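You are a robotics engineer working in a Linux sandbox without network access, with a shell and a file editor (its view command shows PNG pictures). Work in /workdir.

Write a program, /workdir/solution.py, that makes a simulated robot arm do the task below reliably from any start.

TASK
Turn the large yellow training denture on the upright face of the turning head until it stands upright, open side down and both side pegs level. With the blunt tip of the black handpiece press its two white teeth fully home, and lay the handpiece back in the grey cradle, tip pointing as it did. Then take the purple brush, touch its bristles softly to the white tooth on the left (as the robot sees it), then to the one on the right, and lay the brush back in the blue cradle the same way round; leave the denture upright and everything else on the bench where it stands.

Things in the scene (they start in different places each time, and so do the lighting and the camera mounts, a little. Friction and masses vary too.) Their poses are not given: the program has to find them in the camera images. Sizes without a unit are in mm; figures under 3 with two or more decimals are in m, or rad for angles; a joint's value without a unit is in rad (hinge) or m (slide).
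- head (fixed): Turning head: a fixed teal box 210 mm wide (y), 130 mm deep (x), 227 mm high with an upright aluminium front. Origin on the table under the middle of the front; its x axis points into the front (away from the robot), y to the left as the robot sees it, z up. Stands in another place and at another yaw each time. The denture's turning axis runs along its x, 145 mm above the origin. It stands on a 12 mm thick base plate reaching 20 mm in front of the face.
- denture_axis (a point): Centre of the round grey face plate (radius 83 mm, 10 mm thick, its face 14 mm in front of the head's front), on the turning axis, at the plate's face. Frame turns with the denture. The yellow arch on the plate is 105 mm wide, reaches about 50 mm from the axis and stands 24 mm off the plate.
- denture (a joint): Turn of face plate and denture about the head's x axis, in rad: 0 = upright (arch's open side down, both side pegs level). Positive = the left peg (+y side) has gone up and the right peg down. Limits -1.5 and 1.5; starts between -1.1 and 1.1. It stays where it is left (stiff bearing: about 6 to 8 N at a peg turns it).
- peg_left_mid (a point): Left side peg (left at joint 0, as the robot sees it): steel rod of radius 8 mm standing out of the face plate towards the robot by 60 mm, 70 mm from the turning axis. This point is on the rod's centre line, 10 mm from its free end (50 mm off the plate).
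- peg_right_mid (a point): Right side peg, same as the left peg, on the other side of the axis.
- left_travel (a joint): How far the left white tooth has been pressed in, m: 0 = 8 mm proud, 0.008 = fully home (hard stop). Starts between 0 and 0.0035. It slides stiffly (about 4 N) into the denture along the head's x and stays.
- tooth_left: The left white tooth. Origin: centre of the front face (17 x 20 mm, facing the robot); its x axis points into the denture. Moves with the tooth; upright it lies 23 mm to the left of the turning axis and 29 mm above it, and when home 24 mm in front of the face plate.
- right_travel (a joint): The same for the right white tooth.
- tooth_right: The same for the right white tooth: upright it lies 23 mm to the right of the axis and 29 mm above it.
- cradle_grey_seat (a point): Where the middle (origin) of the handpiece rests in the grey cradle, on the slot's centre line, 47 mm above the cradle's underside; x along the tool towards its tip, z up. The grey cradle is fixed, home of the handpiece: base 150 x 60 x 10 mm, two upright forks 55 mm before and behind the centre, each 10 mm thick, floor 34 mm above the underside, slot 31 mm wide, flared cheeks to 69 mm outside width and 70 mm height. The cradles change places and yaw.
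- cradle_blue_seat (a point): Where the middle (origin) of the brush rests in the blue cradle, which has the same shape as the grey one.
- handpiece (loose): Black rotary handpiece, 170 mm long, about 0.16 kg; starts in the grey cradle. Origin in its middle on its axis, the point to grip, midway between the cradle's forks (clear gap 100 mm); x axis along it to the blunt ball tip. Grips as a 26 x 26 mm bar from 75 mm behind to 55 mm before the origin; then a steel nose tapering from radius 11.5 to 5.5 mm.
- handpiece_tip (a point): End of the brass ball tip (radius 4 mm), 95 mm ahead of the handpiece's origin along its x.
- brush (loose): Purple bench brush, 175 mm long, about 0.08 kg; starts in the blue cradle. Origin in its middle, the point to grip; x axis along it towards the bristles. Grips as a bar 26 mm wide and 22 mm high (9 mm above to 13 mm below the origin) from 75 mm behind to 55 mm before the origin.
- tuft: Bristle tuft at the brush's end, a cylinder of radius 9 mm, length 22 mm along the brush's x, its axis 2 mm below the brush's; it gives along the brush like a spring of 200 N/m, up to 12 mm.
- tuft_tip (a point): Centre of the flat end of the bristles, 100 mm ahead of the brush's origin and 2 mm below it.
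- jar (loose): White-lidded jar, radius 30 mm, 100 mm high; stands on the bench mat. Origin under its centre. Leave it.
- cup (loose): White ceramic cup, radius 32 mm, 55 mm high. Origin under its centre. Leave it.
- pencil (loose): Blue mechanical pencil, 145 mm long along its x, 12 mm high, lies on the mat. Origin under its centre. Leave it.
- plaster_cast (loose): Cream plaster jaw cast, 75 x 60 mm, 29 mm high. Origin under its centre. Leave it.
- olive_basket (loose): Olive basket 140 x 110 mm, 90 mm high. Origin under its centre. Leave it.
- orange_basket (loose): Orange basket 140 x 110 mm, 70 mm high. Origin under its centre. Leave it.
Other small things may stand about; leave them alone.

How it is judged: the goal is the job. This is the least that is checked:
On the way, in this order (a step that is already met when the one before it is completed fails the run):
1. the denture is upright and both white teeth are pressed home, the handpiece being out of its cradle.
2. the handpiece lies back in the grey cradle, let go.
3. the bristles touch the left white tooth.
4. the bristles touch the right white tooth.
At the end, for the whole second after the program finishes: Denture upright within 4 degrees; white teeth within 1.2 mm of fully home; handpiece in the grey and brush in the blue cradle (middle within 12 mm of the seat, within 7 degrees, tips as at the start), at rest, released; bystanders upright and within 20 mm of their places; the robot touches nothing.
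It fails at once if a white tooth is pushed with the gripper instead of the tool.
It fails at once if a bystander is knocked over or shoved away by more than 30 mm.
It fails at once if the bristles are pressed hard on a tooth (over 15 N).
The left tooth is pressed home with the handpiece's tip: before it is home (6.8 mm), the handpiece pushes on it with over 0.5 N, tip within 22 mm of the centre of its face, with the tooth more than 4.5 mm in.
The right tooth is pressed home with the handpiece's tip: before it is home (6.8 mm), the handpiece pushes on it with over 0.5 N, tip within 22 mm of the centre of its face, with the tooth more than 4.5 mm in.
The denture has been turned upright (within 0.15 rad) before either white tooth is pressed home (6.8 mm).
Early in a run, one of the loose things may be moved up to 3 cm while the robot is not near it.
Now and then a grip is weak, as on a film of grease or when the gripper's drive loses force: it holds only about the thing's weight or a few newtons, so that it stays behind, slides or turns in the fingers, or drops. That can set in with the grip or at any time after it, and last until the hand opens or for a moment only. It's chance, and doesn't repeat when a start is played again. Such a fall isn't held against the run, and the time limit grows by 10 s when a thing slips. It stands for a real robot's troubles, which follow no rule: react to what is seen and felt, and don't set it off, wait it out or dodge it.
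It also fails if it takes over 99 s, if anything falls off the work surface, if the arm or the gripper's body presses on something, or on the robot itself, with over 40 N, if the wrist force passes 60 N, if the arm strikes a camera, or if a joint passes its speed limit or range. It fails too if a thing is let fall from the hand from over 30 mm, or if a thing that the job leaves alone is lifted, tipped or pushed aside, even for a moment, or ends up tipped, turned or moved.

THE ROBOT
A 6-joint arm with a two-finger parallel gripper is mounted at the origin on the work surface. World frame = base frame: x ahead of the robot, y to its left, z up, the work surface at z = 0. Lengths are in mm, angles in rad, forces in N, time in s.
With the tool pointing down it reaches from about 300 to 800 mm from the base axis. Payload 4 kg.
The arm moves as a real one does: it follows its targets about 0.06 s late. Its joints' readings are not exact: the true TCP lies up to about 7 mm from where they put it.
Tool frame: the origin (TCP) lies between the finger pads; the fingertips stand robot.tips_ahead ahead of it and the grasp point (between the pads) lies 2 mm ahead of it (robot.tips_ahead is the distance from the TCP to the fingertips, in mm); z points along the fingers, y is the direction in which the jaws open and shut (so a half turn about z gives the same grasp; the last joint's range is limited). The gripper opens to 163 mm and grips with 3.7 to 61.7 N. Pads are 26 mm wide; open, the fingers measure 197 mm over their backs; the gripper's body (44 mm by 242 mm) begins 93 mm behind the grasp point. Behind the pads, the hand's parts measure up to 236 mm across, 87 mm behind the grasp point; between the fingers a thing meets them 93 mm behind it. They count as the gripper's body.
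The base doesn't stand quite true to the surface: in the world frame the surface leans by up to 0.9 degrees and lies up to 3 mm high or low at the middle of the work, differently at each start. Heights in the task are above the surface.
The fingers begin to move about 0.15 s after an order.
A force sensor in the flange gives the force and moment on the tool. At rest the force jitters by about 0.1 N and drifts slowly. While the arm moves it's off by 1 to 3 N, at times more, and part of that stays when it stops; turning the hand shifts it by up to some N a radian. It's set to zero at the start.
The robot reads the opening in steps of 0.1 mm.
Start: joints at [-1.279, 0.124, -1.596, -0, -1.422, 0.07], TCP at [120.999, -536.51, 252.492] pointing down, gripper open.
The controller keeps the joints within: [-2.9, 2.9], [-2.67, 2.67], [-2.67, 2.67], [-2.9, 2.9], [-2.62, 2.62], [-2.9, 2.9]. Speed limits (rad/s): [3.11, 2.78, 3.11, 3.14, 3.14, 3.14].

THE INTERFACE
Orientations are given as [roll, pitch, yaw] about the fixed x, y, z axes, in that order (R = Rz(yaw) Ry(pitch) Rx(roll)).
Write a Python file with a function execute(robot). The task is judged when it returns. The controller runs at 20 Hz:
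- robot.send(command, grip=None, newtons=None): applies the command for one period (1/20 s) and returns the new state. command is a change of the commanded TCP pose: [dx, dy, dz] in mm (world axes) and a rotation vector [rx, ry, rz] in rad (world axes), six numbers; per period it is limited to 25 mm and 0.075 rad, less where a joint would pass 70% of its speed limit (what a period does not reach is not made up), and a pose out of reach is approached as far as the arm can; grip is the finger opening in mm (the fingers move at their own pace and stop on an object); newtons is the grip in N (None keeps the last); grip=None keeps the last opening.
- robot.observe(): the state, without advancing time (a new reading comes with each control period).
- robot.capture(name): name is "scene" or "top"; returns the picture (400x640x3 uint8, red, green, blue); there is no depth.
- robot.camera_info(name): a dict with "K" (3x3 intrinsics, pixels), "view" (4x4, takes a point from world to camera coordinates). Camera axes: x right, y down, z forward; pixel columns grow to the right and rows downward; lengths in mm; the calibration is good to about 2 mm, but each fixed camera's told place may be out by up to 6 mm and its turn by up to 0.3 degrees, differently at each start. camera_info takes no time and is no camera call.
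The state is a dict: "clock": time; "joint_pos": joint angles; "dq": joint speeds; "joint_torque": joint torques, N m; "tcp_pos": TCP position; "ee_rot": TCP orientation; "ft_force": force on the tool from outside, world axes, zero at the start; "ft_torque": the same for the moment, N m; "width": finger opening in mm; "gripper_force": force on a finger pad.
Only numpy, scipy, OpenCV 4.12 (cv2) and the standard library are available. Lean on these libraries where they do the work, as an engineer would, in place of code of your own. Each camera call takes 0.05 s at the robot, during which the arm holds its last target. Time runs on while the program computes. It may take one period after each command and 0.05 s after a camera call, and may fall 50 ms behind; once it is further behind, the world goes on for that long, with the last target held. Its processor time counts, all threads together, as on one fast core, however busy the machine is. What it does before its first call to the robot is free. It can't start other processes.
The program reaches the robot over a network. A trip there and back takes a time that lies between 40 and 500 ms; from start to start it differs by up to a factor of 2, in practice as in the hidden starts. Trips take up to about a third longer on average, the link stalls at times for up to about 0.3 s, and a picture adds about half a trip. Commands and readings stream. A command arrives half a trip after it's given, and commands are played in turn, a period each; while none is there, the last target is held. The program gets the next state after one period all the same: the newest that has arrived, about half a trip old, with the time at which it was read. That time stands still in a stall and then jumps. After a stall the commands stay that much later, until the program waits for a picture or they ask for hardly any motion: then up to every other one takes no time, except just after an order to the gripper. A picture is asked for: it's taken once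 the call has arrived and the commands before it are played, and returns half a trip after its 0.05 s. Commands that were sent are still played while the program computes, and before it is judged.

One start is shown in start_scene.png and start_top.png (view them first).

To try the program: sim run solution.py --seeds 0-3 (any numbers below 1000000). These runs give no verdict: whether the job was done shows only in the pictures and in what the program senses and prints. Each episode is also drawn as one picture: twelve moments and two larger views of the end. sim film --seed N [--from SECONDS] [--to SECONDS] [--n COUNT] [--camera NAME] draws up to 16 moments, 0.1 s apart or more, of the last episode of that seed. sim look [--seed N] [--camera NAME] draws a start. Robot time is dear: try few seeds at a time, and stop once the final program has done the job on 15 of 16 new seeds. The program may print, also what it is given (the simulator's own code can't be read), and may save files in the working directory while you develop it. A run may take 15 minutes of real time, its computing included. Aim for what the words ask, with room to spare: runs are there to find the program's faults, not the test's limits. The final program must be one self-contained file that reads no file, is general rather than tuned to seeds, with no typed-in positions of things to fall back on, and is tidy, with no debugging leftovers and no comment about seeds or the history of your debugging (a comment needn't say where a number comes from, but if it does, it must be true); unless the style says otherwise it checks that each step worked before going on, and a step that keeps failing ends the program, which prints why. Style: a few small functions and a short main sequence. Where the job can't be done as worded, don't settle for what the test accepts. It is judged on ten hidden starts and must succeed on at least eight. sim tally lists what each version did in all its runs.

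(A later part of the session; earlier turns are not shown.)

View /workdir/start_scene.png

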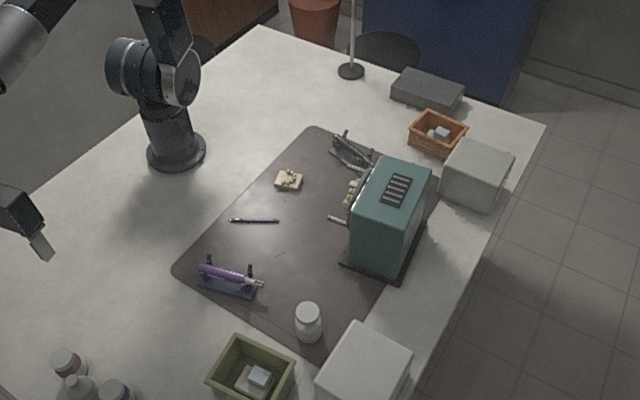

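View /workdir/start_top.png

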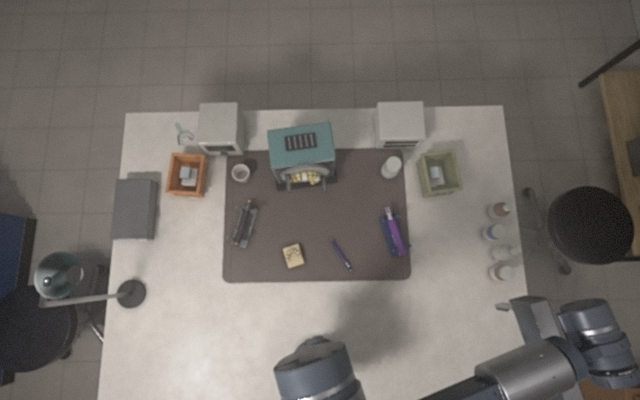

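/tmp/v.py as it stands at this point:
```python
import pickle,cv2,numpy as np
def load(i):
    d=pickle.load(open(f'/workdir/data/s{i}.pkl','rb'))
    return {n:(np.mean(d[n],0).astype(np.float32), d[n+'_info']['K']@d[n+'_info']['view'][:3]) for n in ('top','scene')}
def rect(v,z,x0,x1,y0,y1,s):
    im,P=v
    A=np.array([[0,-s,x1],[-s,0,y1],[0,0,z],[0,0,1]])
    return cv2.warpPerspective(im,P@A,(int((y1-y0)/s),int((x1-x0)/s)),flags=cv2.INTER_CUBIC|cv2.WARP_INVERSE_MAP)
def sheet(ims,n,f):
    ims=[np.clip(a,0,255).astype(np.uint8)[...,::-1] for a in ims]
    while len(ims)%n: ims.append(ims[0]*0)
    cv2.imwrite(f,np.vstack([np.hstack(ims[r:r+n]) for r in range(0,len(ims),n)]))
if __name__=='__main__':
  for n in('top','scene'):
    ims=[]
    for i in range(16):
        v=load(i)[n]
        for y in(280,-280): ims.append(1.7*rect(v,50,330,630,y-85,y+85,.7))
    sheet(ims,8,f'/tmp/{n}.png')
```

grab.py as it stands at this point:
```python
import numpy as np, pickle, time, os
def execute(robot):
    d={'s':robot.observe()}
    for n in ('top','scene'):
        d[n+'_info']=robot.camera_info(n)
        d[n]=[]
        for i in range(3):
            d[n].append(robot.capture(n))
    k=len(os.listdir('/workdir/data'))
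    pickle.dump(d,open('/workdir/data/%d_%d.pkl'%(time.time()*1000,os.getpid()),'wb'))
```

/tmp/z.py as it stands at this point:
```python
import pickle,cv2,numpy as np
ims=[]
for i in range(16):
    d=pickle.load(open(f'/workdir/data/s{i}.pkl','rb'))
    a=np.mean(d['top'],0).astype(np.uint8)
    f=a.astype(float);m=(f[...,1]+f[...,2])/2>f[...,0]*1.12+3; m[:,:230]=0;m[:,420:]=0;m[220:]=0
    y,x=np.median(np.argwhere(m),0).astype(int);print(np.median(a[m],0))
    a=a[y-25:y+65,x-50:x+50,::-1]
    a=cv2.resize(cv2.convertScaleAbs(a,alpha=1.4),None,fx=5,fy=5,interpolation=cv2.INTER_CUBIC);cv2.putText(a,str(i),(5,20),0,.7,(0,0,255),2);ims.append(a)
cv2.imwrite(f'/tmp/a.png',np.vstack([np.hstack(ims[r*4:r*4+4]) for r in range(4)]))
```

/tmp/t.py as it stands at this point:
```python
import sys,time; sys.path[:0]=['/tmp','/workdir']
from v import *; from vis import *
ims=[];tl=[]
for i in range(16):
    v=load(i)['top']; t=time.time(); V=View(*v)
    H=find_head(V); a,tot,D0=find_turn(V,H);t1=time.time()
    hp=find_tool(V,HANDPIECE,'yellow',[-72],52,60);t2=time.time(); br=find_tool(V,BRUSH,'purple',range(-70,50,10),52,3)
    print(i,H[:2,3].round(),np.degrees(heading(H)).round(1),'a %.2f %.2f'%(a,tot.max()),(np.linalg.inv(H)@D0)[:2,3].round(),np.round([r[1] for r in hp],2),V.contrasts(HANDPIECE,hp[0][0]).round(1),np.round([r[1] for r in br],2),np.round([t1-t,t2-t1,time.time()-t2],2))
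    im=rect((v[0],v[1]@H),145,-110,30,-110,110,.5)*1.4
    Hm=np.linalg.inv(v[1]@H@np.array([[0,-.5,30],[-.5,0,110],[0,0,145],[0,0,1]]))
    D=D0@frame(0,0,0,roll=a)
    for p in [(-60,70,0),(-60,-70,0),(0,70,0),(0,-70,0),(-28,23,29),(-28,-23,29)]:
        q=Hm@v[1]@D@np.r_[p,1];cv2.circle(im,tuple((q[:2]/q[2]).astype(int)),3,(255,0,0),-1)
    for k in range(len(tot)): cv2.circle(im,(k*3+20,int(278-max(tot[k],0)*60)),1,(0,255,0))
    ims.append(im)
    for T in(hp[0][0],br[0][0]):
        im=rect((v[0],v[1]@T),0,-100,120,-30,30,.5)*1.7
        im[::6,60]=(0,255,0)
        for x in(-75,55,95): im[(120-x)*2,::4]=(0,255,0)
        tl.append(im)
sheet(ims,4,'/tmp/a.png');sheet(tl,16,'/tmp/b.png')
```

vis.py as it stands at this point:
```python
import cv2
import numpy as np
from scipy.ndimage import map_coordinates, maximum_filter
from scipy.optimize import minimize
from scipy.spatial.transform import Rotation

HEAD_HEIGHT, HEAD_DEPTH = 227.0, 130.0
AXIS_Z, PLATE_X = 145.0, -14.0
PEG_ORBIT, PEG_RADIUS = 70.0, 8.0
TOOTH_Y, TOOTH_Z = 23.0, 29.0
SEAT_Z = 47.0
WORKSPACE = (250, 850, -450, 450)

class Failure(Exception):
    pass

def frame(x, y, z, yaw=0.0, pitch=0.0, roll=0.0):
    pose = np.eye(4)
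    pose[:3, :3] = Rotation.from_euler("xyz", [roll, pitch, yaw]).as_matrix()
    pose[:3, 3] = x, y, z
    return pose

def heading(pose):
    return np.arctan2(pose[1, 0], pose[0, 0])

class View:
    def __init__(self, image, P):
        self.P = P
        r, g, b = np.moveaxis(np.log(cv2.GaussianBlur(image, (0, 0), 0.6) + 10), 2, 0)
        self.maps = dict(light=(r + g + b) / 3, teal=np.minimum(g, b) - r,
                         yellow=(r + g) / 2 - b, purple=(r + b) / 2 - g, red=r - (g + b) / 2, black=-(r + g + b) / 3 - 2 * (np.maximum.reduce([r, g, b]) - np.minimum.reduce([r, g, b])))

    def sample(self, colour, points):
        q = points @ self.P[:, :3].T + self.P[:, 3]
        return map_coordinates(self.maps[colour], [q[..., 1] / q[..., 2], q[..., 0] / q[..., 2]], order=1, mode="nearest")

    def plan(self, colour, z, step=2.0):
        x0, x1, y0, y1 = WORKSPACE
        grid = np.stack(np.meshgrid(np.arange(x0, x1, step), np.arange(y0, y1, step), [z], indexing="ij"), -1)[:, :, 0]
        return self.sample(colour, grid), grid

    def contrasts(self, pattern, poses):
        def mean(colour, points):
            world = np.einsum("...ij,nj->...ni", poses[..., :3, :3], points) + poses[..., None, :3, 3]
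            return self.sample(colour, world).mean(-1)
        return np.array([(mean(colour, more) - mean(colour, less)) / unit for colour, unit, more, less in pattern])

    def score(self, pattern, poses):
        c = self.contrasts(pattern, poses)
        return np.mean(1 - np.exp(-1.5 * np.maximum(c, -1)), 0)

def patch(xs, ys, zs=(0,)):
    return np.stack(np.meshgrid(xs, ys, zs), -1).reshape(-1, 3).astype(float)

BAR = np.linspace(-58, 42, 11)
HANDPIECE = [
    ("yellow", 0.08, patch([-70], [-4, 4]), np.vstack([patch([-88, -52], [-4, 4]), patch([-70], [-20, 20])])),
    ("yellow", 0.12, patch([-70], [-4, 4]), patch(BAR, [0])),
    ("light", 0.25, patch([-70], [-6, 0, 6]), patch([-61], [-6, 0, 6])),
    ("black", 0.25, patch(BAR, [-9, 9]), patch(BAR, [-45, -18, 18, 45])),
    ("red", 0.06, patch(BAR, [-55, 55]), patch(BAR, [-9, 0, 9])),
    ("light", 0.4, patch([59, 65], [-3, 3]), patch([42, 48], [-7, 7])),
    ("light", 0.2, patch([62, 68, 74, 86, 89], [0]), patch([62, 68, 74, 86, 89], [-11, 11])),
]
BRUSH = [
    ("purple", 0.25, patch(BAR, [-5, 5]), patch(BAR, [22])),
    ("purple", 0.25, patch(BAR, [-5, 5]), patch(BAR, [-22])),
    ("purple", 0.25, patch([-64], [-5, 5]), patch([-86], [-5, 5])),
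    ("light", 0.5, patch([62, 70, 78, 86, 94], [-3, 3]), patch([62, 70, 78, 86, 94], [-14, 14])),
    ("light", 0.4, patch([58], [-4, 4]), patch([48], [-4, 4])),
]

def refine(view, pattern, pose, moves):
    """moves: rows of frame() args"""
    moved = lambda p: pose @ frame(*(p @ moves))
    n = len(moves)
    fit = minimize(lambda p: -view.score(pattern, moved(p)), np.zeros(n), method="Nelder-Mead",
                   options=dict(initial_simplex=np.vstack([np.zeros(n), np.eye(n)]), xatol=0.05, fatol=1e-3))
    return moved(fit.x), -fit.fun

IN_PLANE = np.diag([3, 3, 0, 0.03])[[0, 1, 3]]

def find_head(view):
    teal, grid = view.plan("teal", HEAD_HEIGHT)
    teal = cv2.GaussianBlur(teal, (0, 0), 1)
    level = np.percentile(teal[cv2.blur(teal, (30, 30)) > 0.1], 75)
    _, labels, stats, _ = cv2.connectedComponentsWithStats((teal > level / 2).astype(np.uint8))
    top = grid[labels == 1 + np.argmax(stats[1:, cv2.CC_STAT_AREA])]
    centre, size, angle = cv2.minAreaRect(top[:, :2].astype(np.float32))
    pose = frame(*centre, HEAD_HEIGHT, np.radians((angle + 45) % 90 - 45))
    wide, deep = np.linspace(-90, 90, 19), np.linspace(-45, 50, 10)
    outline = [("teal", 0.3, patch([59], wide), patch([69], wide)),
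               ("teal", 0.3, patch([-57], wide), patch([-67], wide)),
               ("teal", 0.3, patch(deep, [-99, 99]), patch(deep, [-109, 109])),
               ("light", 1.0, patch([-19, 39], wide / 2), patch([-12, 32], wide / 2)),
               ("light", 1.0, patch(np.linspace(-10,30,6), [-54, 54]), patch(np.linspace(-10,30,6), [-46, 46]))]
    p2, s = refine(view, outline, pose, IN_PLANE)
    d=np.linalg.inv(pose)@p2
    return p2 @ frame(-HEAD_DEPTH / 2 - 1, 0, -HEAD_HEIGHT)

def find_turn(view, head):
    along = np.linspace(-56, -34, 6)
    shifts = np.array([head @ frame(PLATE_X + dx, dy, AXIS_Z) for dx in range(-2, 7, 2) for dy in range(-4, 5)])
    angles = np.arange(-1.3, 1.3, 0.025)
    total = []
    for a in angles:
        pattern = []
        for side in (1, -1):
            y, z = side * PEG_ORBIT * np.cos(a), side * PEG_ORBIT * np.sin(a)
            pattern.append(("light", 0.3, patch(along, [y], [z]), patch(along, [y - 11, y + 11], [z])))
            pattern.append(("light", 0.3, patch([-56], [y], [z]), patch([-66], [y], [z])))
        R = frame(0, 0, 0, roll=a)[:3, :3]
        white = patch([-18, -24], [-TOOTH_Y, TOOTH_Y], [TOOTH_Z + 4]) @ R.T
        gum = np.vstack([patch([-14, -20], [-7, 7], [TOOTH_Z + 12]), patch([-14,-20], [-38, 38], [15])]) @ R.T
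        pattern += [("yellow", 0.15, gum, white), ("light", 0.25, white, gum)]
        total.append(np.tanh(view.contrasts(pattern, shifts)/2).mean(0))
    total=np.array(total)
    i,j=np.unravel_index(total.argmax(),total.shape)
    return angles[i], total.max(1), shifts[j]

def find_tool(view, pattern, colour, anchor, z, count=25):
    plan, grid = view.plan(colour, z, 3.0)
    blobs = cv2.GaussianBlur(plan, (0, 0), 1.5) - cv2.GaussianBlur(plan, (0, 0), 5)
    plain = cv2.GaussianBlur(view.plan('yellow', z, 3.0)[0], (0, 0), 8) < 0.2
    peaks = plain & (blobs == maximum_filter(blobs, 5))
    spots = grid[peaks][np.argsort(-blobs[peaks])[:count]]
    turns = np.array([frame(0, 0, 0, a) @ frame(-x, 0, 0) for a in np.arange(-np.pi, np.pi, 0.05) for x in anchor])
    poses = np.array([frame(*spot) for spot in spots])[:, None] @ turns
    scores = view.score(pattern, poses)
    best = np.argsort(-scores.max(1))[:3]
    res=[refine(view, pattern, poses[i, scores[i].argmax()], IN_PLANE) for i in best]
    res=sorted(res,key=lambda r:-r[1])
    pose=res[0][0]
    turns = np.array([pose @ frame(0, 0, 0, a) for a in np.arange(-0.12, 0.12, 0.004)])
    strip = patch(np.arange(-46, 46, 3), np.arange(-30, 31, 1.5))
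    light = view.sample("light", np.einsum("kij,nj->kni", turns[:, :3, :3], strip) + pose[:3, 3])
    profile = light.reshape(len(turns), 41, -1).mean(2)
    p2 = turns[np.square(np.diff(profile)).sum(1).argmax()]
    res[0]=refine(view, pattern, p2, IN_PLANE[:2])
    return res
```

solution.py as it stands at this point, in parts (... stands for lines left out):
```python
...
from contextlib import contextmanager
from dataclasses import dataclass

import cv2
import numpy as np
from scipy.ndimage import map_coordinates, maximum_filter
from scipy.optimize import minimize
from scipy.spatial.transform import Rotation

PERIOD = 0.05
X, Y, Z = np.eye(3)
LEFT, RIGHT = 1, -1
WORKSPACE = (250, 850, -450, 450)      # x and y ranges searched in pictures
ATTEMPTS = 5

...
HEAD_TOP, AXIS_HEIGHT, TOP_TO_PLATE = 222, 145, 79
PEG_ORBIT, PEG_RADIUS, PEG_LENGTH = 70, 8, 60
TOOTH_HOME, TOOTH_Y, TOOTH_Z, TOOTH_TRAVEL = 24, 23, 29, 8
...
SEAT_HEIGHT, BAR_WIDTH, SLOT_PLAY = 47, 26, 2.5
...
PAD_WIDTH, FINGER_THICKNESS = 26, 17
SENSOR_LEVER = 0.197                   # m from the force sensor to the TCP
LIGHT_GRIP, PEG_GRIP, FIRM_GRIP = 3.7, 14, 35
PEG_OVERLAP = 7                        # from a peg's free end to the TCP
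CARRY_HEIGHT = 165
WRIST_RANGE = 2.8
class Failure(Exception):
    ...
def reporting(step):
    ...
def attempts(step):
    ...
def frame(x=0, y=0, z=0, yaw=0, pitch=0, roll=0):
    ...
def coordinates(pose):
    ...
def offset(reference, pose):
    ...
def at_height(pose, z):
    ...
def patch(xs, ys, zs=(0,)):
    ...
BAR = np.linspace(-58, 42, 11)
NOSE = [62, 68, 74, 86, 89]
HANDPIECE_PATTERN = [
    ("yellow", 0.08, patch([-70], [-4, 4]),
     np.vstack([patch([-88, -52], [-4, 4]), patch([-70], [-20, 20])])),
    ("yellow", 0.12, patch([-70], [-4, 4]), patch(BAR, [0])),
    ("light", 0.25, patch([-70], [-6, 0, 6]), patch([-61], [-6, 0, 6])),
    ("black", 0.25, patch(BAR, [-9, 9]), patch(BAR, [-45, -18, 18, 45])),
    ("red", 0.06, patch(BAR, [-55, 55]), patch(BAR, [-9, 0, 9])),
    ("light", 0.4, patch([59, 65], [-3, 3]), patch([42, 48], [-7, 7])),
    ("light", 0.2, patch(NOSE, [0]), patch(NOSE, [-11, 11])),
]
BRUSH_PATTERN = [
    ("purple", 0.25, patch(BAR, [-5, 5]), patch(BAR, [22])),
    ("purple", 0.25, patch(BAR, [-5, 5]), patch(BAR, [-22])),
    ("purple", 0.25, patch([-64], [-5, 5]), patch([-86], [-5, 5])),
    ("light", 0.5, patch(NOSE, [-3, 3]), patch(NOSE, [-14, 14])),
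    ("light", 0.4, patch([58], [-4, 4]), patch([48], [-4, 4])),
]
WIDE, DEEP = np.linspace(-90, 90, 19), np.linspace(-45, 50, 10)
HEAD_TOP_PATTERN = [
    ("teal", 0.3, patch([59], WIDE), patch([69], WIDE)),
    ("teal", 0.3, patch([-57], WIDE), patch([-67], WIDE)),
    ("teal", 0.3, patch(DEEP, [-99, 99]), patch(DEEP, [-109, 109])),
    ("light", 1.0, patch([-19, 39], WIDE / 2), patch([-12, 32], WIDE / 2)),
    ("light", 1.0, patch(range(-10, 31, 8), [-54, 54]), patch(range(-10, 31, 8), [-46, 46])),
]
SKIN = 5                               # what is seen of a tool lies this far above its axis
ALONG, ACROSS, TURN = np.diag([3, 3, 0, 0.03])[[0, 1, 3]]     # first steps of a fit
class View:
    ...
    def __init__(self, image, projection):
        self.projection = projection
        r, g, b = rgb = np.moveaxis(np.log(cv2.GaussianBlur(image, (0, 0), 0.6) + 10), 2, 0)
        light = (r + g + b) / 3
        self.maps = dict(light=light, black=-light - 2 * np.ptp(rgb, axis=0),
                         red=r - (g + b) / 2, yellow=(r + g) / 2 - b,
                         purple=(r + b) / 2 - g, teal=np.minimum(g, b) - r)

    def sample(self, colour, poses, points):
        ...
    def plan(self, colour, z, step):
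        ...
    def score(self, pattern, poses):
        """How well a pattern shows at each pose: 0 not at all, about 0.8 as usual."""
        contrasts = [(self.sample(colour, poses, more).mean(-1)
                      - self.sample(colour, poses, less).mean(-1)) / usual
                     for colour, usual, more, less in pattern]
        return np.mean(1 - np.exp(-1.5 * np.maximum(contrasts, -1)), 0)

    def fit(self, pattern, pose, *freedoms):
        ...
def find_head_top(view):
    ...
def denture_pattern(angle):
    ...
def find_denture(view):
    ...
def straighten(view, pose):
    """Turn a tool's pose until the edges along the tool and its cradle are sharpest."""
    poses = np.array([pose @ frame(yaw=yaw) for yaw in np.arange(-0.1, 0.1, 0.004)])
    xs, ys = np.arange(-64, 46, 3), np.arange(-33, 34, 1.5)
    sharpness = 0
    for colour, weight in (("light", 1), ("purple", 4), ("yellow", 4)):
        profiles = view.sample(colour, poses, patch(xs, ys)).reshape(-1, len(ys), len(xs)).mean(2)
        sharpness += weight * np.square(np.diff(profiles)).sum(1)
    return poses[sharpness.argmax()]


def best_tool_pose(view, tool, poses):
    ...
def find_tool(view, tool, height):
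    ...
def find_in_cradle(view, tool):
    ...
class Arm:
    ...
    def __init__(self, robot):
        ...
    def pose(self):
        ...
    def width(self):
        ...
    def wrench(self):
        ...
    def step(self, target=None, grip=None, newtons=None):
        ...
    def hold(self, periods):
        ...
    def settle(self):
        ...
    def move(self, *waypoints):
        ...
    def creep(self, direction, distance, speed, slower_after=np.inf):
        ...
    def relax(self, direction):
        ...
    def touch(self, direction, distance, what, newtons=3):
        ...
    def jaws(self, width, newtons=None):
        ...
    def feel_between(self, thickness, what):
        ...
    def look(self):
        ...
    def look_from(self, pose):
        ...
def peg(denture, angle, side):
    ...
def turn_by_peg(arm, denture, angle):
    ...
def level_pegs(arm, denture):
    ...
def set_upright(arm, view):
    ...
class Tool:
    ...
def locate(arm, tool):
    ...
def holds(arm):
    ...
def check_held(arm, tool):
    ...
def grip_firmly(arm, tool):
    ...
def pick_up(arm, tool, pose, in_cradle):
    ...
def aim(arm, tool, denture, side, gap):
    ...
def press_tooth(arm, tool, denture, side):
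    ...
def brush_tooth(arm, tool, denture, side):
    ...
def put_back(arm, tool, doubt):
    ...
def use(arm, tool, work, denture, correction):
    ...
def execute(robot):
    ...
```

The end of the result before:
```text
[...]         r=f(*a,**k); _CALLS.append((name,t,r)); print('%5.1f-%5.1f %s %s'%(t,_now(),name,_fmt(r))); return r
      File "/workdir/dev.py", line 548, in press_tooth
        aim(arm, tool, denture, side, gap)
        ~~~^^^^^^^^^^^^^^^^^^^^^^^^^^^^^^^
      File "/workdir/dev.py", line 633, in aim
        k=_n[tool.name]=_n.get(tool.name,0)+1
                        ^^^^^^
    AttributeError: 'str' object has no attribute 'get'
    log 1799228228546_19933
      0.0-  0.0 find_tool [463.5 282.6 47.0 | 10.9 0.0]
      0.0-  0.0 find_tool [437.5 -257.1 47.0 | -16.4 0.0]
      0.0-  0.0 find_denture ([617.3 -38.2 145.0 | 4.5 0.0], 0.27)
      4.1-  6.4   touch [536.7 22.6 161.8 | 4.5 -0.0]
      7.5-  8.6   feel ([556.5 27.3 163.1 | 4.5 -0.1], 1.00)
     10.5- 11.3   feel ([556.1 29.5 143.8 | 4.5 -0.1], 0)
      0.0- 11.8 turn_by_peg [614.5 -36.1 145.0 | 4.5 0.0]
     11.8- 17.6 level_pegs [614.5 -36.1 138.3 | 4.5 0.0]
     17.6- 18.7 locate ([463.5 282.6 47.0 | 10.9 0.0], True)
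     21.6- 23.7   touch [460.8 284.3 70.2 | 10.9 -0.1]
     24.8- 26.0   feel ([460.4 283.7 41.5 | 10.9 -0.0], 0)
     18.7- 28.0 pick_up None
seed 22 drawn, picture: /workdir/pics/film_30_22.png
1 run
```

```bash
cd /workdir; sed -i 's/_n=/_cnt=/; s/_n\[/_cnt[/; s/_n\.get/_cnt.get/' inj.py i?.py; cat > /tmp/q.py <<'E'
import sys,glob; sys.path[:0]=['/tmp','/workdir']
from v import *; from solution import *
d=pickle.load(open(glob.glob('logs/*18595.pkl')[0],'rb'));_,im,P,_=d['pics'][0];im=im.astype(np.float32)
V=View(im,P);t,_=V.plan('teal',222,2);print(cv2.blur(t,(15,15)).max())
t=cv2.resize(t.T[::-1,::-1],(600,400));sheet([np.hstack([im,np.dstack([t*500+100]*3)])],1,'/tmp/a.png')
E
python3 /tmp/q.py
```

View /tmp/a.png

```text
0.10718627
```

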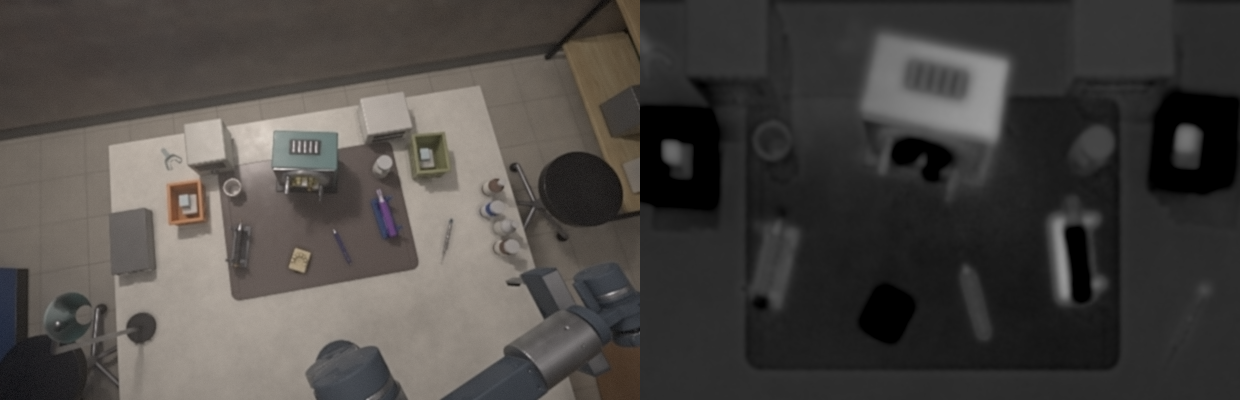

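```bash
cd /workdir; python3 - <<'E'
s=open('solution.py').read()
s=s.replace("""        r, g, b = rgb = np.moveaxis(np.log(cv2.GaussianBlur(image, (0, 0), 0.6) + 10), 2, 0)
        light = (r + g + b) / 3
""","""        logs = np.log(cv2.GaussianBlur(image, (0, 0), 0.6) + 10)
        light = logs.mean(2)
        bench = np.median(logs[light > np.percentile(light, 80)], 0)       # taken as white
        r, g, b = rgb = np.moveaxis(logs - bench, 2, 0)
""")
s=s.replace("""    xs, ys = np.arange(-64, 46, 3), np.arange(-33, 34, 1.5)
    sharpness = 0
    for colour, weight in (("light", 1), ("purple", 4), ("yellow", 4)):
""","""    sharpness = 0
    for colour, weight, half_width in (("light", 1, 30), ("purple", 8, 42), ("yellow", 8, 42)):
        xs, ys = np.arange(-64, 46, 3), np.arange(-half_width, half_width + 1, 1.5)
""")
open('solution.py','w').write(s)
E
python3 /tmp/y.py | grep vs
cat > grab.py <<'E'
import numpy as np, pickle, time, os
def execute(robot):
    d={'top_info':robot.camera_info('top'),'top':[robot.capture('top') for i in range(3)]}
    pickle.dump(d,open('/workdir/data/t%d_%d.pkl'%(time.time()*1000,os.getpid()),'wb'))
E
sim run grab.py --seeds 100-131 | grep -c ran
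cat > /tmp/t2.py <<'E'
import sys,time,glob; sys.path[:0]=['/tmp','/workdir']
from v import *; from solution import *
import solution as S
hp=Tool("handpiece", HANDPIECE_PATTERN, "yellow", (-70,), 13, frame(95));br=Tool("brush", BRUSH_PATTERN, "purple", range(-70, 50, 12), 9, frame(100, 0, -2))
vs=[]
for f in sorted(glob.glob('/workdir/data/*.pkl')):
    d=pickle.load(open(f,'rb'));vs.append((np.mean(d['top'],0,np.float32),d['top_info']['K']@d['top_info']['view'][:3]))
for k in('17643','18595','19933'):
    _,im,P,_=pickle.load(open(glob.glob(f'/workdir/logs/*{k}.pkl')[0],'rb'))['pics'][0];vs.append((im.astype(np.float32),P))
ob=S.best_tool_pose;info=[]
def b(view,tool,poses):
    p,s=ob(view,tool,poses);sc=view.score(tool.pattern,poses);far=(np.linalg.norm(poses[...,:2,3]-p[:2,3],axis=-1)>25)|(poses[...,:3,0]@p[:3,0]<.9)
    i=np.unravel_index(np.where(far,sc,-9).argmax(),sc.shape); info.append('%.2f/%.2f'%(s,view.fit(tool.pattern,poses[i],ALONG,ACROSS,TURN)[1]));return p,s
S.best_tool_pose=b
ims=[];tl=[]
for i,v in enumerate(vs):
    V=View(*v);D,a=find_denture(V);info.clear();T=[find_tool(V,t,47) for t in(hp,br)]
    print(i,coordinates(D)[:2].round(),'%.2f'%a,offset(find_head_top(V),D)[:2].round(),[coordinates(t)[[0,1,3]].round(2).tolist() for t in T],info)
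    im=rect((v[0],v[1]@D),0,-80,30,-95,95,.8)*1.4
    Hm=np.linalg.inv(v[1]@D@np.array([[0,-.8,30],[-.8,0,95],[0,0,0],[0,0,1]]))
    for p in [(-60,70,0),(-60,-70,0),(-28,23,29),(-28,-23,29)]:
        q=Hm@v[1]@D@frame(roll=a)@np.r_[p,1];cv2.circle(im,tuple((q[:2]/q[2]).astype(int)),2,(255,0,0),-1)
    ims.append(im)
    for t in T:
        im=rect((v[0],v[1]@t),5,-90,110,-30,30,.8)*1.7;im[::6,37]=(0,255,0)
        for x in(-75,55): im[int((110-x)/.8),::4]=(0,255,0)
        tl.append(im)
sheet(ims,8,'/tmp/a.png');sheet(tl,26,'/tmp/b.png')
E
python3 /tmp/t2.py
```

View /tmp/a.png

View /tmp/b.png

```text
vs scene [1.73, 1.52, 1.07, 1.16, 1.08, 1.33, 1.6, 0.0] [2.41, 2.3, 1.92, 1.94, 1.94, 2.16, 0.0, 1.6]
vs scene [1.64, 3.14, 3.23, 2.5, 3.26, 2.76, 0.9, 0.0] [1.74, 3.3, 3.4, 2.46, 3.43, 3.13, 0.0, 0.9]
32
0 [622.  63.] 0.02 [-75.   3.] [[467.48, -273.57, -0.05], [449.43, 265.01, 0.01]] ['0.82/0.76', '0.79/0.48']
1 [636. -24.] -0.58 [-77.   3.] [[467.87, -237.89, 0.13], [482.82, 282.57, -0.29]] ['0.81/0.67', '0.78/0.56']
2 [645. -34.] 0.15 [-75.   3.] [[463.47, -236.62, 0.2], [466.96, 241.6, -0.1]] ['0.77/0.71', '0.74/0.46']
3 [601.   4.] -0.35 [-77.   1.] [[438.91, 280.35, -0.25], [475.3, -252.97, 0.01]] ['0.82/0.66', '0.80/0.49']
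4 [610.  58.] 0.20 [-79.  -1.] [[481.02, -239.78, -0.24], [458.52, 248.75, 0.02]] ['0.83/0.68', '0.78/0.53']
5 [644.  49.] 0.55 [-77.   4.] [[489.59, -234.56, -0.3], [446.22, 284.39, 0.18]] ['0.81/0.64', '0.65/0.48']
6 [636. -15.] 0.35 [-75.  -4.] [[471.01, 267.35, 0.11], [459.07, -251.73, -0.25]] ['0.85/0.58', '0.78/0.50']
7 [628.  42.] -1.00 [-79.   1.] [[471.55, 243.78, -0.1], [456.29, -233.01, 0.22]] ['0.79/0.66', '0.61/0.46']
8 [619. -19.] 0.07 [-79.   4.] [[464.46, -252.43, -0.27], [474.29, 271.2, -0.21]] ['0.82/0.80', '0.75/0.57']
9 [640.   4.] -0.60 [-75.   3.] [[479.9, -258.97, -0.18], [468.35, 252.4, -0.01]] ['0.79/0.59', '0.80/0.80']
10 [604. -34.] 0.82 [-77.   2.] [[704.51, 340.92, -0.67], [443.42, 252.59, 0.01]] ['0.78/0.78', '0.76/0.60']
11 [636.  38.] 0.02 [-75.   4.] [[448.7, 252.02, -0.28], [439.4, -233.18, -0.16]] ['0.83/0.62', '0.79/0.53']
12 [624. -19.] -0.98 [-79.   1.] [[489.49, 264.39, -0.11], [468.39, -281.06, 0.21]] ['0.77/0.72', '0.74/0.47']
13 [629.  48.] -0.88 [-75.   3.] [[478.49, -262.7, 0.2], [451.48, 276.04, -0.12]] ['0.88/0.66', '0.80/0.56']
14 [617.  54.] 0.52 [-79.  -0.] [[481.3, 251.27, -0.07], [445.71, -263.35, -0.13]] ['0.82/0.68', '0.76/0.52']
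15 [645. -22.] -0.43 [-77.   2.] [[486.53, 285.21, 0.23], [448.82, -260.61, -0.27]] ['0.76/0.64', '0.79/0.51']
16 [640. -18.] -0.63 [-75.  -3.] [[481.2, -258.07, -0.01], [449.75, 279.04, 0.11]] ['0.82/0.65', '0.82/0.82']
17 [615.  14.] 0.15 [-77.   0.] [[493.32, -269.47, 0.05], [471.57, 262.44, -0.08]] ['0.74/0.66', '0.73/0.49']
18 [636.   8.] -0.90 [-77.   3.] [[485.53, 256.92, 0.23], [468.64, -282.96, -0.13]] ['0.70/0.62', '0.73/0.73']
19 [615. -25.] 0.42 [-75.   0.] [[484.4, 250.88, 0.09], [466.64, -250.86, 0.14]] ['0.86/0.66', '0.79/0.47']
20 [631.  27.] -0.28 [-77.   1.] [[457.26, 272.48, -0.05], [461.79, -240.42, 0.04]] ['0.82/0.68', '0.78/0.54']
21 [640. -57.] 0.45 [-77.   4.] [[482.89, 237.71, -0.2], [450.73, -284.32, -0.27]] ['0.77/0.71', '0.82/0.54']
22 [638.  67.] -0.75 [-77.   1.] [[476.22, -261.25, 0.03], [464.57, 252.83, 0.13]] ['0.85/0.65', '0.74/0.50']
23 [630.  -9.] -0.55 [-77.   1.] [[447.98, -250.55, 0.29], [461.2, 230.44, -0.17]] ['0.86/0.62', '0.81/0.81']
24 [637.  13.] -0.80 [-77.   1.] [[459.25, -257.07, 0.24], [445.81, 234.67, 0.04]] ['0.90/0.75', '0.79/0.49']
25 [622.  36.] 0.77 [-77.   0.] [[463.96, 235.69, 0.0], [458.94, -244.42, 0.01]] ['0.84/0.67', '0.78/0.49']
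26 [626.  -1.] 0.25 [-77.  -2.] [[422.81, -224.81, -0.07], [434.14, -257.8, -0.14]] ['0.75/0.74', '0.63/0.57']
27 [610. -49.] 0.10 [-77.  -3.] [[477.54, 233.15, 0.27], [450.83, -283.55, 0.13]] ['0.81/0.67', '0.79/0.79']
28 [609.  51.] 0.42 [-75.   1.] [[448.39, 264.21, -0.14], [455.29, -241.51, 0.19]] ['0.87/0.61', '0.81/0.50']
29 [626. -47.] 0.02 [-77.   2.] [[463.01, 259.95, -0.01], [471.9, -286.55, -0.29]] ['0.84/0.70', '0.80/0.56']
30 [613. -41.] 0.12 [-77.   1.] [[447.98, -247.83, -0.18], [469.87, 287.16, 0.07]] ['0.81/0.67', '0.77/0.49']
31 [633.  13.] -0.50 [-75.   0.] [[450.82, -261.94, -0.03], [440.66, 241.4, -0.19]] ['0.89/0.69', '0.72/0.43']
32 [606.  48.] -0.20 [-77.   2.] [[455.57, -254.94, 0.03], [460.21, 268.63, -0.2]] ['0.74/0.69', '0.76/0.45']
33 [636. -40.] -0.45 [-77.  -0.] [[451.79, -252.55, -0.06], [459.05, 254.79, -0.11]] ['0.88/0.64', '0.80/0.52']
34 [639.  56.] -0.48 [-77.   4.] [[462.3, 214.33, 0.42], [463.03, 238.37, 0.18]] ['0.77/0.71', '0.77/0.52']
35 [642.  37.] 0.57 [-77.   3.] [[476.76, 241.64, -0.3], [461.74, -229.54, 0.23]] ['0.78/0.66', '0.79/0.52']
36 [640. -59.] 0.77 [-75.  -3.] [[466.72, 255.61, -0.08], [481.43, -257.65, -0.02]] ['0.83/0.65', '0.77/0.54']
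37 [623. -30.] 0.52 [-77.   1.] [[445.54, -288.89, -0.07], [457.6, 267.28, 0.1]] ['0.79/0.77', '0.78/0.47']
38 [630. -36.] 0.67 [-77.   3.] [[470.48, 258.15, -0.27], [472.89, -239.2, 0.07]] ['0.77/0.65', '0.71/0.48']
39 [636. -45.] -1.05 [-77.   2.] [[483.06, -235.1, -0.12], [445.81, 281.72, -0.15]] ['0.85/0.72', '0.79/0.53']
40 [651.  30.] -0.70 [-75.  -1.] [[483.88, 281.5, 0.04], [472.45, -267.38, -0.19]] ['0.76/0.66', '0.71/0.57']
41 [605.  50.] 0.25 [-77.   0.] [[449.63, 238.14, 0.25], [466.39, -281.26, -0.24]] ['0.84/0.72', '0.77/0.50']
42 [631.   3.] 0.35 [-79.   3.] [[453.05, -277.92, 0.22], [435.67, 272.36, 0.14]] ['0.73/0.69', '0.65/0.42']
43 [606. -36.] 0.25 [-77.  -3.] [[458.97, 267.68, 0.17], [450.74, -278.79, -0.2]] ['0.82/0.71', '0.77/0.46']
44 [629.  -3.] 0.32 [-79.  -1.] [[447.72, 266.93, 0.2], [460.37, -263.13, -0.08]] ['0.84/0.63', '0.78/0.54']
45 [622. -43.] -0.45 [-77.   5.] [[477.15, 263.71, 0.0], [470.7, -282.26, 0.16]] ['0.79/0.70', '0.79/0.54']
46 [615. -34.] -0.08 [-77.  -1.] [[481.63, -270.83, -0.08], [467.87, 276.0, 0.28]] ['0.82/0.60', '0.81/0.54']
47 [626.  14.] -0.78 [-75.   2.] [[439.81, 282.87, 0.04], [460.86, -240.7, 0.13]] ['0.83/0.69', '0.78/0.55']
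48 [614.  -8.] 0.42 [-77.  -1.] [[456.34, 234.41, 0.3], [467.37, -267.45, -0.14]] ['0.85/0.67', '0.71/0.47']
49 [644.  23.] 0.67 [-77.   2.] [[652.37, 469.85, 0.74], [485.54, -246.06, 0.09]] ['0.77/0.74', '0.77/0.48']
50 [617. -38.] 0.27 [-77.   1.] [[463.47, 282.33, 0.19], [437.48, -257.3, -0.28]] ['0.90/0.61', '0.81/0.54']
```

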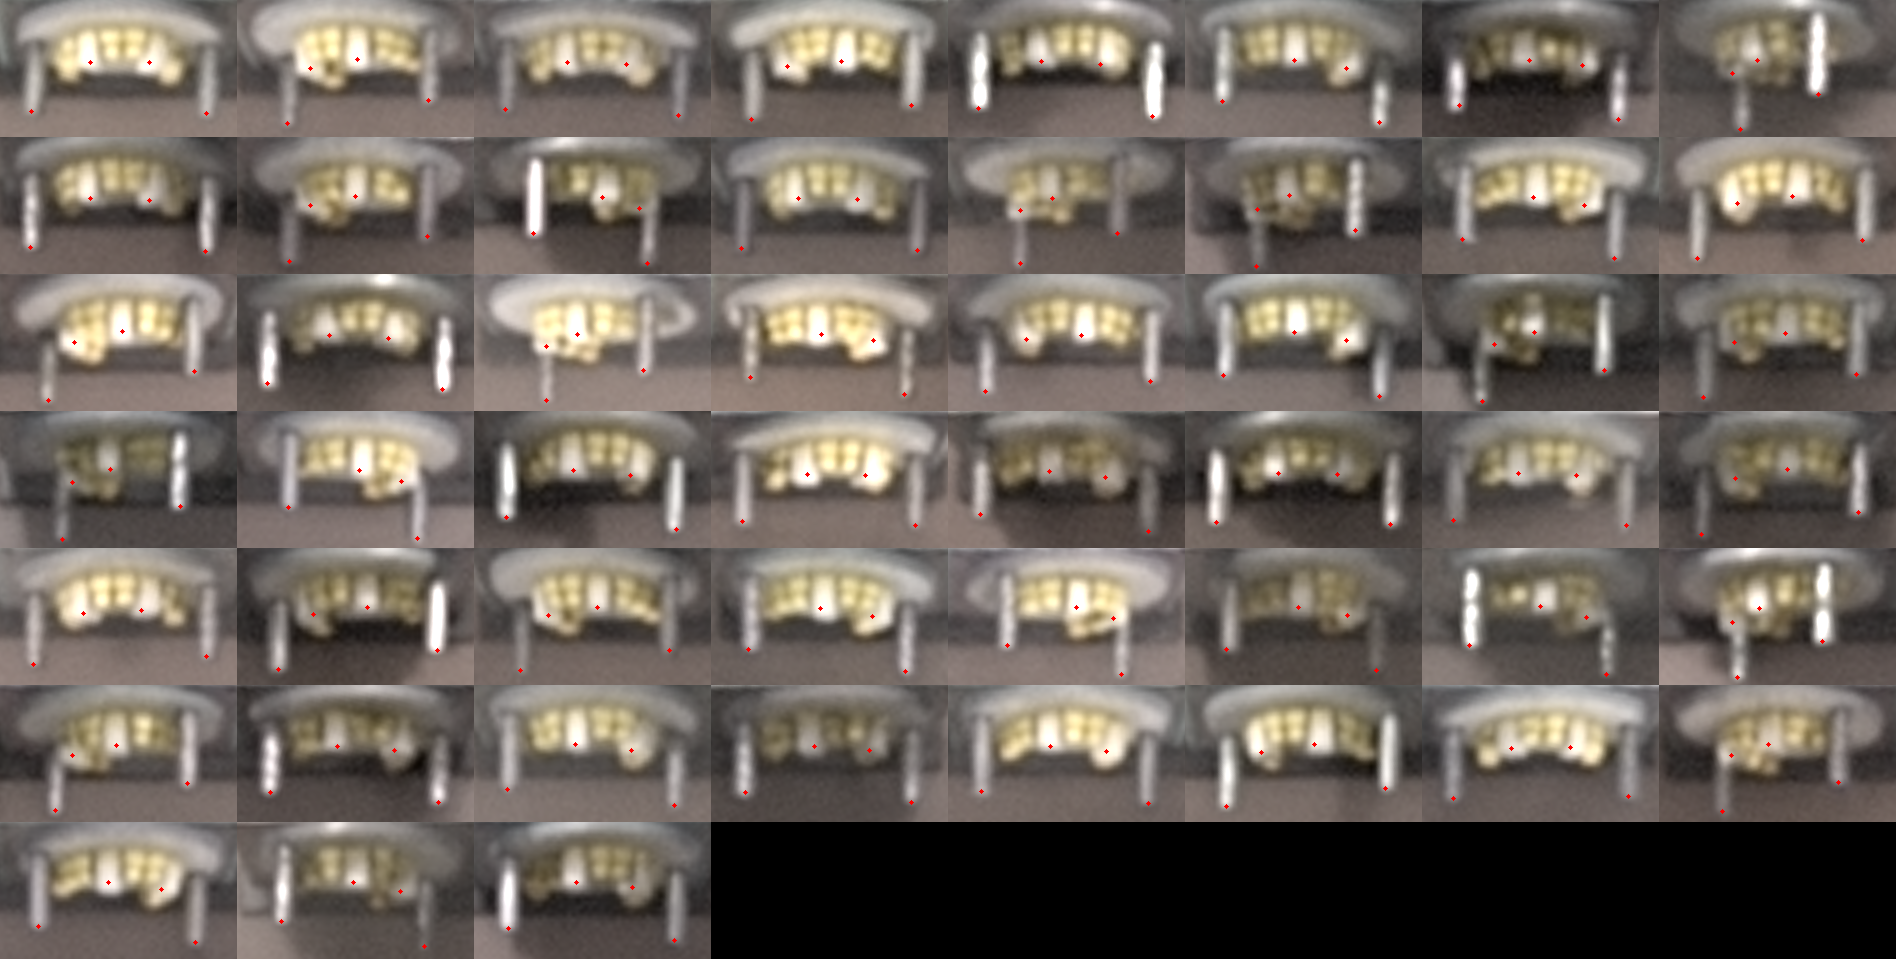

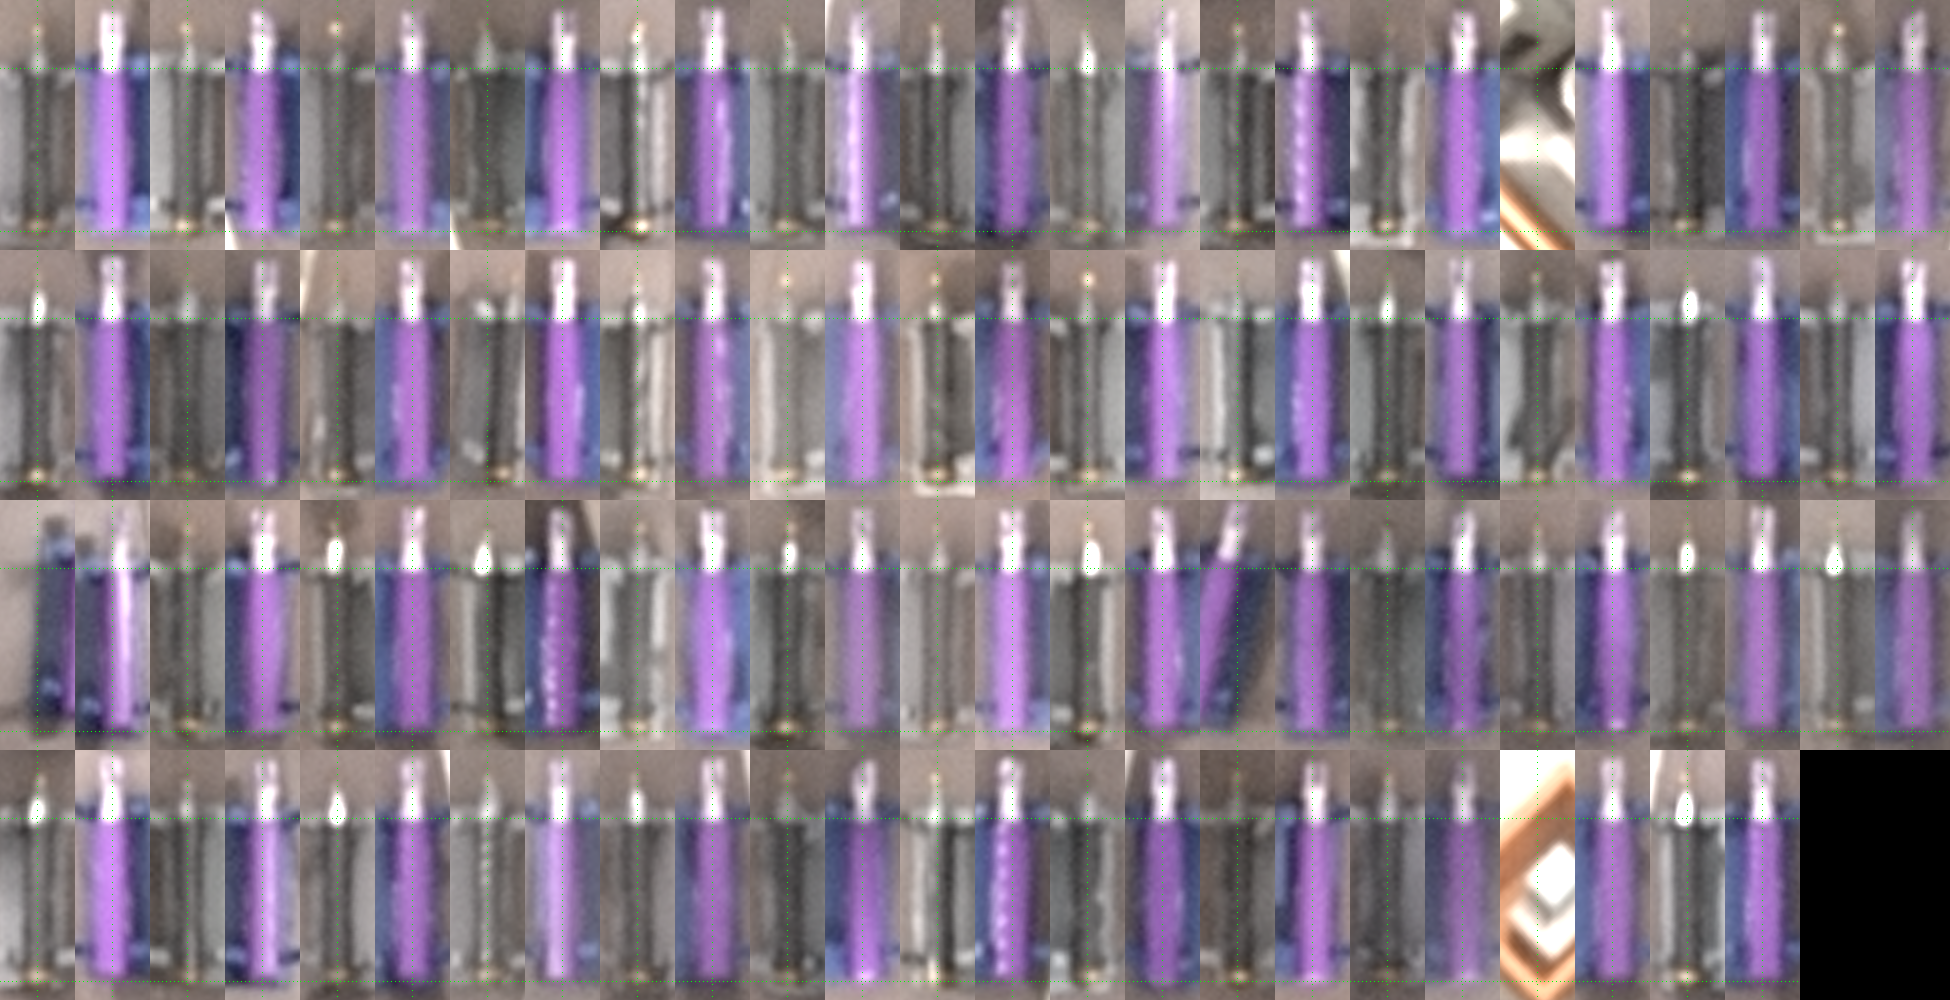

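```bash
cd /workdir; python3 - <<'E'
s=open('solution.py').read()
s=s.replace("""        light = logs.mean(2)
        bench = np.median(logs[light > np.percentile(light, 80)], 0)       # taken as white
        r, g, b = rgb = np.moveaxis(logs - bench, 2, 0)
""","""        bench = logs[logs[..., 1] > np.percentile(logs[..., 1], 80)]      # taken as white
        r, g, b = rgb = np.moveaxis(logs - np.median(bench, 0), 2, 0)
        light, colourful = rgb.mean(0), np.ptp(rgb, axis=0)
""")
s=s.replace("black=-light - 2 * np.ptp(rgb, axis=0),","shade=np.minimum(light, -0.35), black=-light - 2 * colourful,\n                         dull=expit((0.1 - colourful) / 0.02) * expit((-0.4 - light) / 0.08),")
s=s.replace("from scipy.spatial.transform import Rotation","from scipy.spatial.transform import Rotation\nfrom scipy.special import expit")
s=s.replace("""        contrasts = [(self.sample(colour, poses, more).mean(-1)
                      - self.sample(colour, poses, less).mean(-1)) / usual
                     for colour, usual, more, less in pattern]
""","""        def mean(colour, points):
            return 0 if points is None else self.sample(colour, poses, points).mean(-1)

        contrasts = [(mean(colour, more) - mean(colour, less)) / usual
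                     for colour, usual, more, less in pattern]
""")
open('solution.py','w').write(s)
E
cat > /tmp/t3.py <<'E'
exec(open('/tmp/t2.py').read().split('ob=S.best')[0])
S.straighten=lambda v,p:p
R=[]
for i,v in enumerate(vs):
    V=View(*v);T=find_tool(V,hp,47)@frame(z=5)
    f=lambda c,p:V.sample(c,T,p).mean()
    R.append([i,T[0,3],T[1,3],f('dull',patch(BAR,[-9,9])),f('light',patch(BAR,[-9,9])),f('red',patch(BAR,[-9,9])),f('yellow',patch(BAR,[-9,9])),f('yellow',patch([-70],[-4,4])),f('red',patch([-70],[-4,4])),f('dull',patch(BAR,[-55,55])),f('yellow',patch([87],[0]))-f('yellow',patch([87],[-14,14]))])
np.set_printoptions(precision=2,suppress=True,linewidth=200);print(np.array(R))
E
python3 /tmp/t3.py
```

```text
[[   0.    467.26 -273.84    0.97   -1.17   -0.02   -0.02    0.11    0.1     0.53    0.01]
 [   1.    467.88 -237.76    0.86   -0.95   -0.04   -0.05    0.08    0.07    0.91    0.02]
 [   2.    463.44 -236.75    0.93   -0.93   -0.03   -0.03    0.08    0.07    0.91    0.02]
 [   3.    439.34  279.35    0.86   -1.2    -0.04   -0.05    0.09    0.08    0.59    0.  ]
 [   4.    480.84 -239.31    0.86   -0.8    -0.     -0.03    0.11    0.12    0.59    0.01]
 [   5.    489.53 -234.45    0.97   -0.88   -0.02   -0.01    0.1     0.09    0.76    0.01]
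 [   6.    470.98  267.48    0.97   -0.95   -0.02   -0.02    0.1     0.08    0.78    0.01]
 [   7.    471.55  243.78    0.98   -0.85   -0.01   -0.01    0.08    0.07    0.77    0.01]
 [   8.    464.46 -252.43    0.95   -0.94   -0.02   -0.02    0.11    0.1     0.73    0.01]
 [   9.    479.73 -257.8     0.91   -1.04   -0.04   -0.03    0.09    0.05    0.86    0.02]
 [  10.    709.03  337.06    0.44   -0.51    0.05    0.04    0.32    0.34    0.3     0.  ]
 [  11.    448.69  251.28    0.94   -1.12   -0.02   -0.04    0.1     0.09    0.88    0.03]
 [  12.    489.51  264.26    0.98   -0.88   -0.01   -0.01    0.07    0.06    0.7     0.01]
 [  13.    478.31 -261.96    0.91   -0.96   -0.03   -0.04    0.11    0.09    0.82    0.02]
 [  14.    481.24  250.97    0.84   -1.16   -0.04   -0.05    0.08    0.08    0.91    0.01]
 [  15.    486.15  284.65    0.78   -1.02   -0.04   -0.06    0.05    0.06    0.54    0.01]
 [  16.    481.84 -260.73    0.81   -0.99   -0.04   -0.06    0.09    0.09    0.86    0.  ]
 [  17.    493.33 -268.85    0.87   -0.77   -0.01   -0.      0.09    0.07    0.37    0.01]
 [  18.    485.11  255.96    0.94   -0.78   -0.02   -0.03    0.06    0.06    0.68    0.02]
 [  19.    484.92  249.55    0.94   -1.03   -0.02   -0.04    0.09    0.09    0.8     0.02]
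 [  20.    457.28  272.48    0.96   -0.98   -0.02   -0.02    0.11    0.09    0.58    0.02]
 [  21.    482.2   237.46    0.75   -0.85   -0.04   -0.06    0.07    0.08    0.57    0.01]
 [  22.    476.22 -261.25    0.96   -0.98   -0.03   -0.02    0.1     0.08    0.59    0.02]
 [  23.    447.98 -250.55    0.94   -1.04   -0.02   -0.04    0.1     0.1     0.76    0.01]
 [  24.    459.36 -256.98    0.71   -0.96   -0.05   -0.07    0.09    0.09    0.84    0.02]
 [  25.    463.96  235.69    0.82   -1.05   -0.05   -0.05    0.09    0.07    0.87    0.01]
 [  26.    422.41 -229.19    0.23   -0.89   -0.11   -0.21   -0.04    0.      0.45    0.01]
 [  27.    477.54  233.15    0.85   -1.15   -0.04   -0.05    0.08    0.08    0.87    0.01]
 [  28.    448.79  263.46    0.92   -0.93   -0.04   -0.03    0.09    0.06    0.78    0.01]
 [  29.    462.96  258.83    0.92   -0.87   -0.03   -0.03    0.11    0.1     0.68    0.01]
 [  30.    447.82 -246.95    0.95   -0.91   -0.03   -0.03    0.09    0.07    0.81    0.02]
 [  31.    450.68 -261.91    0.87   -0.99   -0.03   -0.05    0.09    0.09    0.81    0.01]
 [  32.    455.52 -255.9     0.97   -0.86   -0.01   -0.02    0.07    0.07    0.85    0.01]
 [  33.    451.63 -252.68    0.95   -0.95   -0.02   -0.02    0.11    0.09    0.7     0.02]
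 [  34.    466.1   212.37    0.2    -1.02   -0.12   -0.26    0.      0.03    0.63   -0.04]
 [  35.    476.95  241.87    0.97   -1.13   -0.02   -0.02    0.08    0.07    0.8    -0.  ]
 [  36.    466.72  255.61    0.94   -1.11   -0.02   -0.04    0.1     0.1     0.85    0.02]
 [  37.    445.69 -289.22    0.98   -0.85   -0.01   -0.01    0.08    0.07    0.42    0.01]
 [  38.    470.84  257.18    0.89   -0.71   -0.03   -0.03    0.06    0.06    0.51    0.02]
 [  39.    483.11 -235.13    0.89   -0.93   -0.04   -0.05    0.08    0.08    0.87    0.01]
 [  40.    483.66  280.96    0.97   -1.01   -0.02   -0.02    0.08    0.08    0.38    0.  ]
 [  41.    449.63  238.14    0.97   -0.95   -0.02   -0.02    0.09    0.07    0.78    0.02]
 [  42.    453.1  -277.79    0.95   -0.78   -0.02   -0.03    0.06    0.06    0.54   -0.  ]
 [  43.    458.86  267.07    0.98   -0.86   -0.01   -0.02    0.09    0.08    0.72    0.  ]
 [  44.    447.73  266.43    0.93   -1.19   -0.03   -0.04    0.09    0.08    0.82    0.02]
 [  45.    476.2   263.09    0.77   -0.79   -0.03   -0.05    0.07    0.08    0.69    0.02]
 [  46.    481.44 -269.83    0.89   -1.13   -0.04   -0.04    0.09    0.07    0.78    0.01]
 [  47.    439.49  282.69    0.88   -1.18   -0.04   -0.05    0.1     0.09    0.5     0.02]
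 [  48.    456.51  234.42    0.73   -1.1    -0.05   -0.07    0.08    0.09    0.9     0.02]
 [  49.    651.03  468.86    0.03   -0.29    0.13    0.11    0.37    0.39    0.02   -0.03]
 [  50.    463.24  281.78    0.79   -0.95   -0.05   -0.06    0.1     0.09    0.38    0.03]]
```

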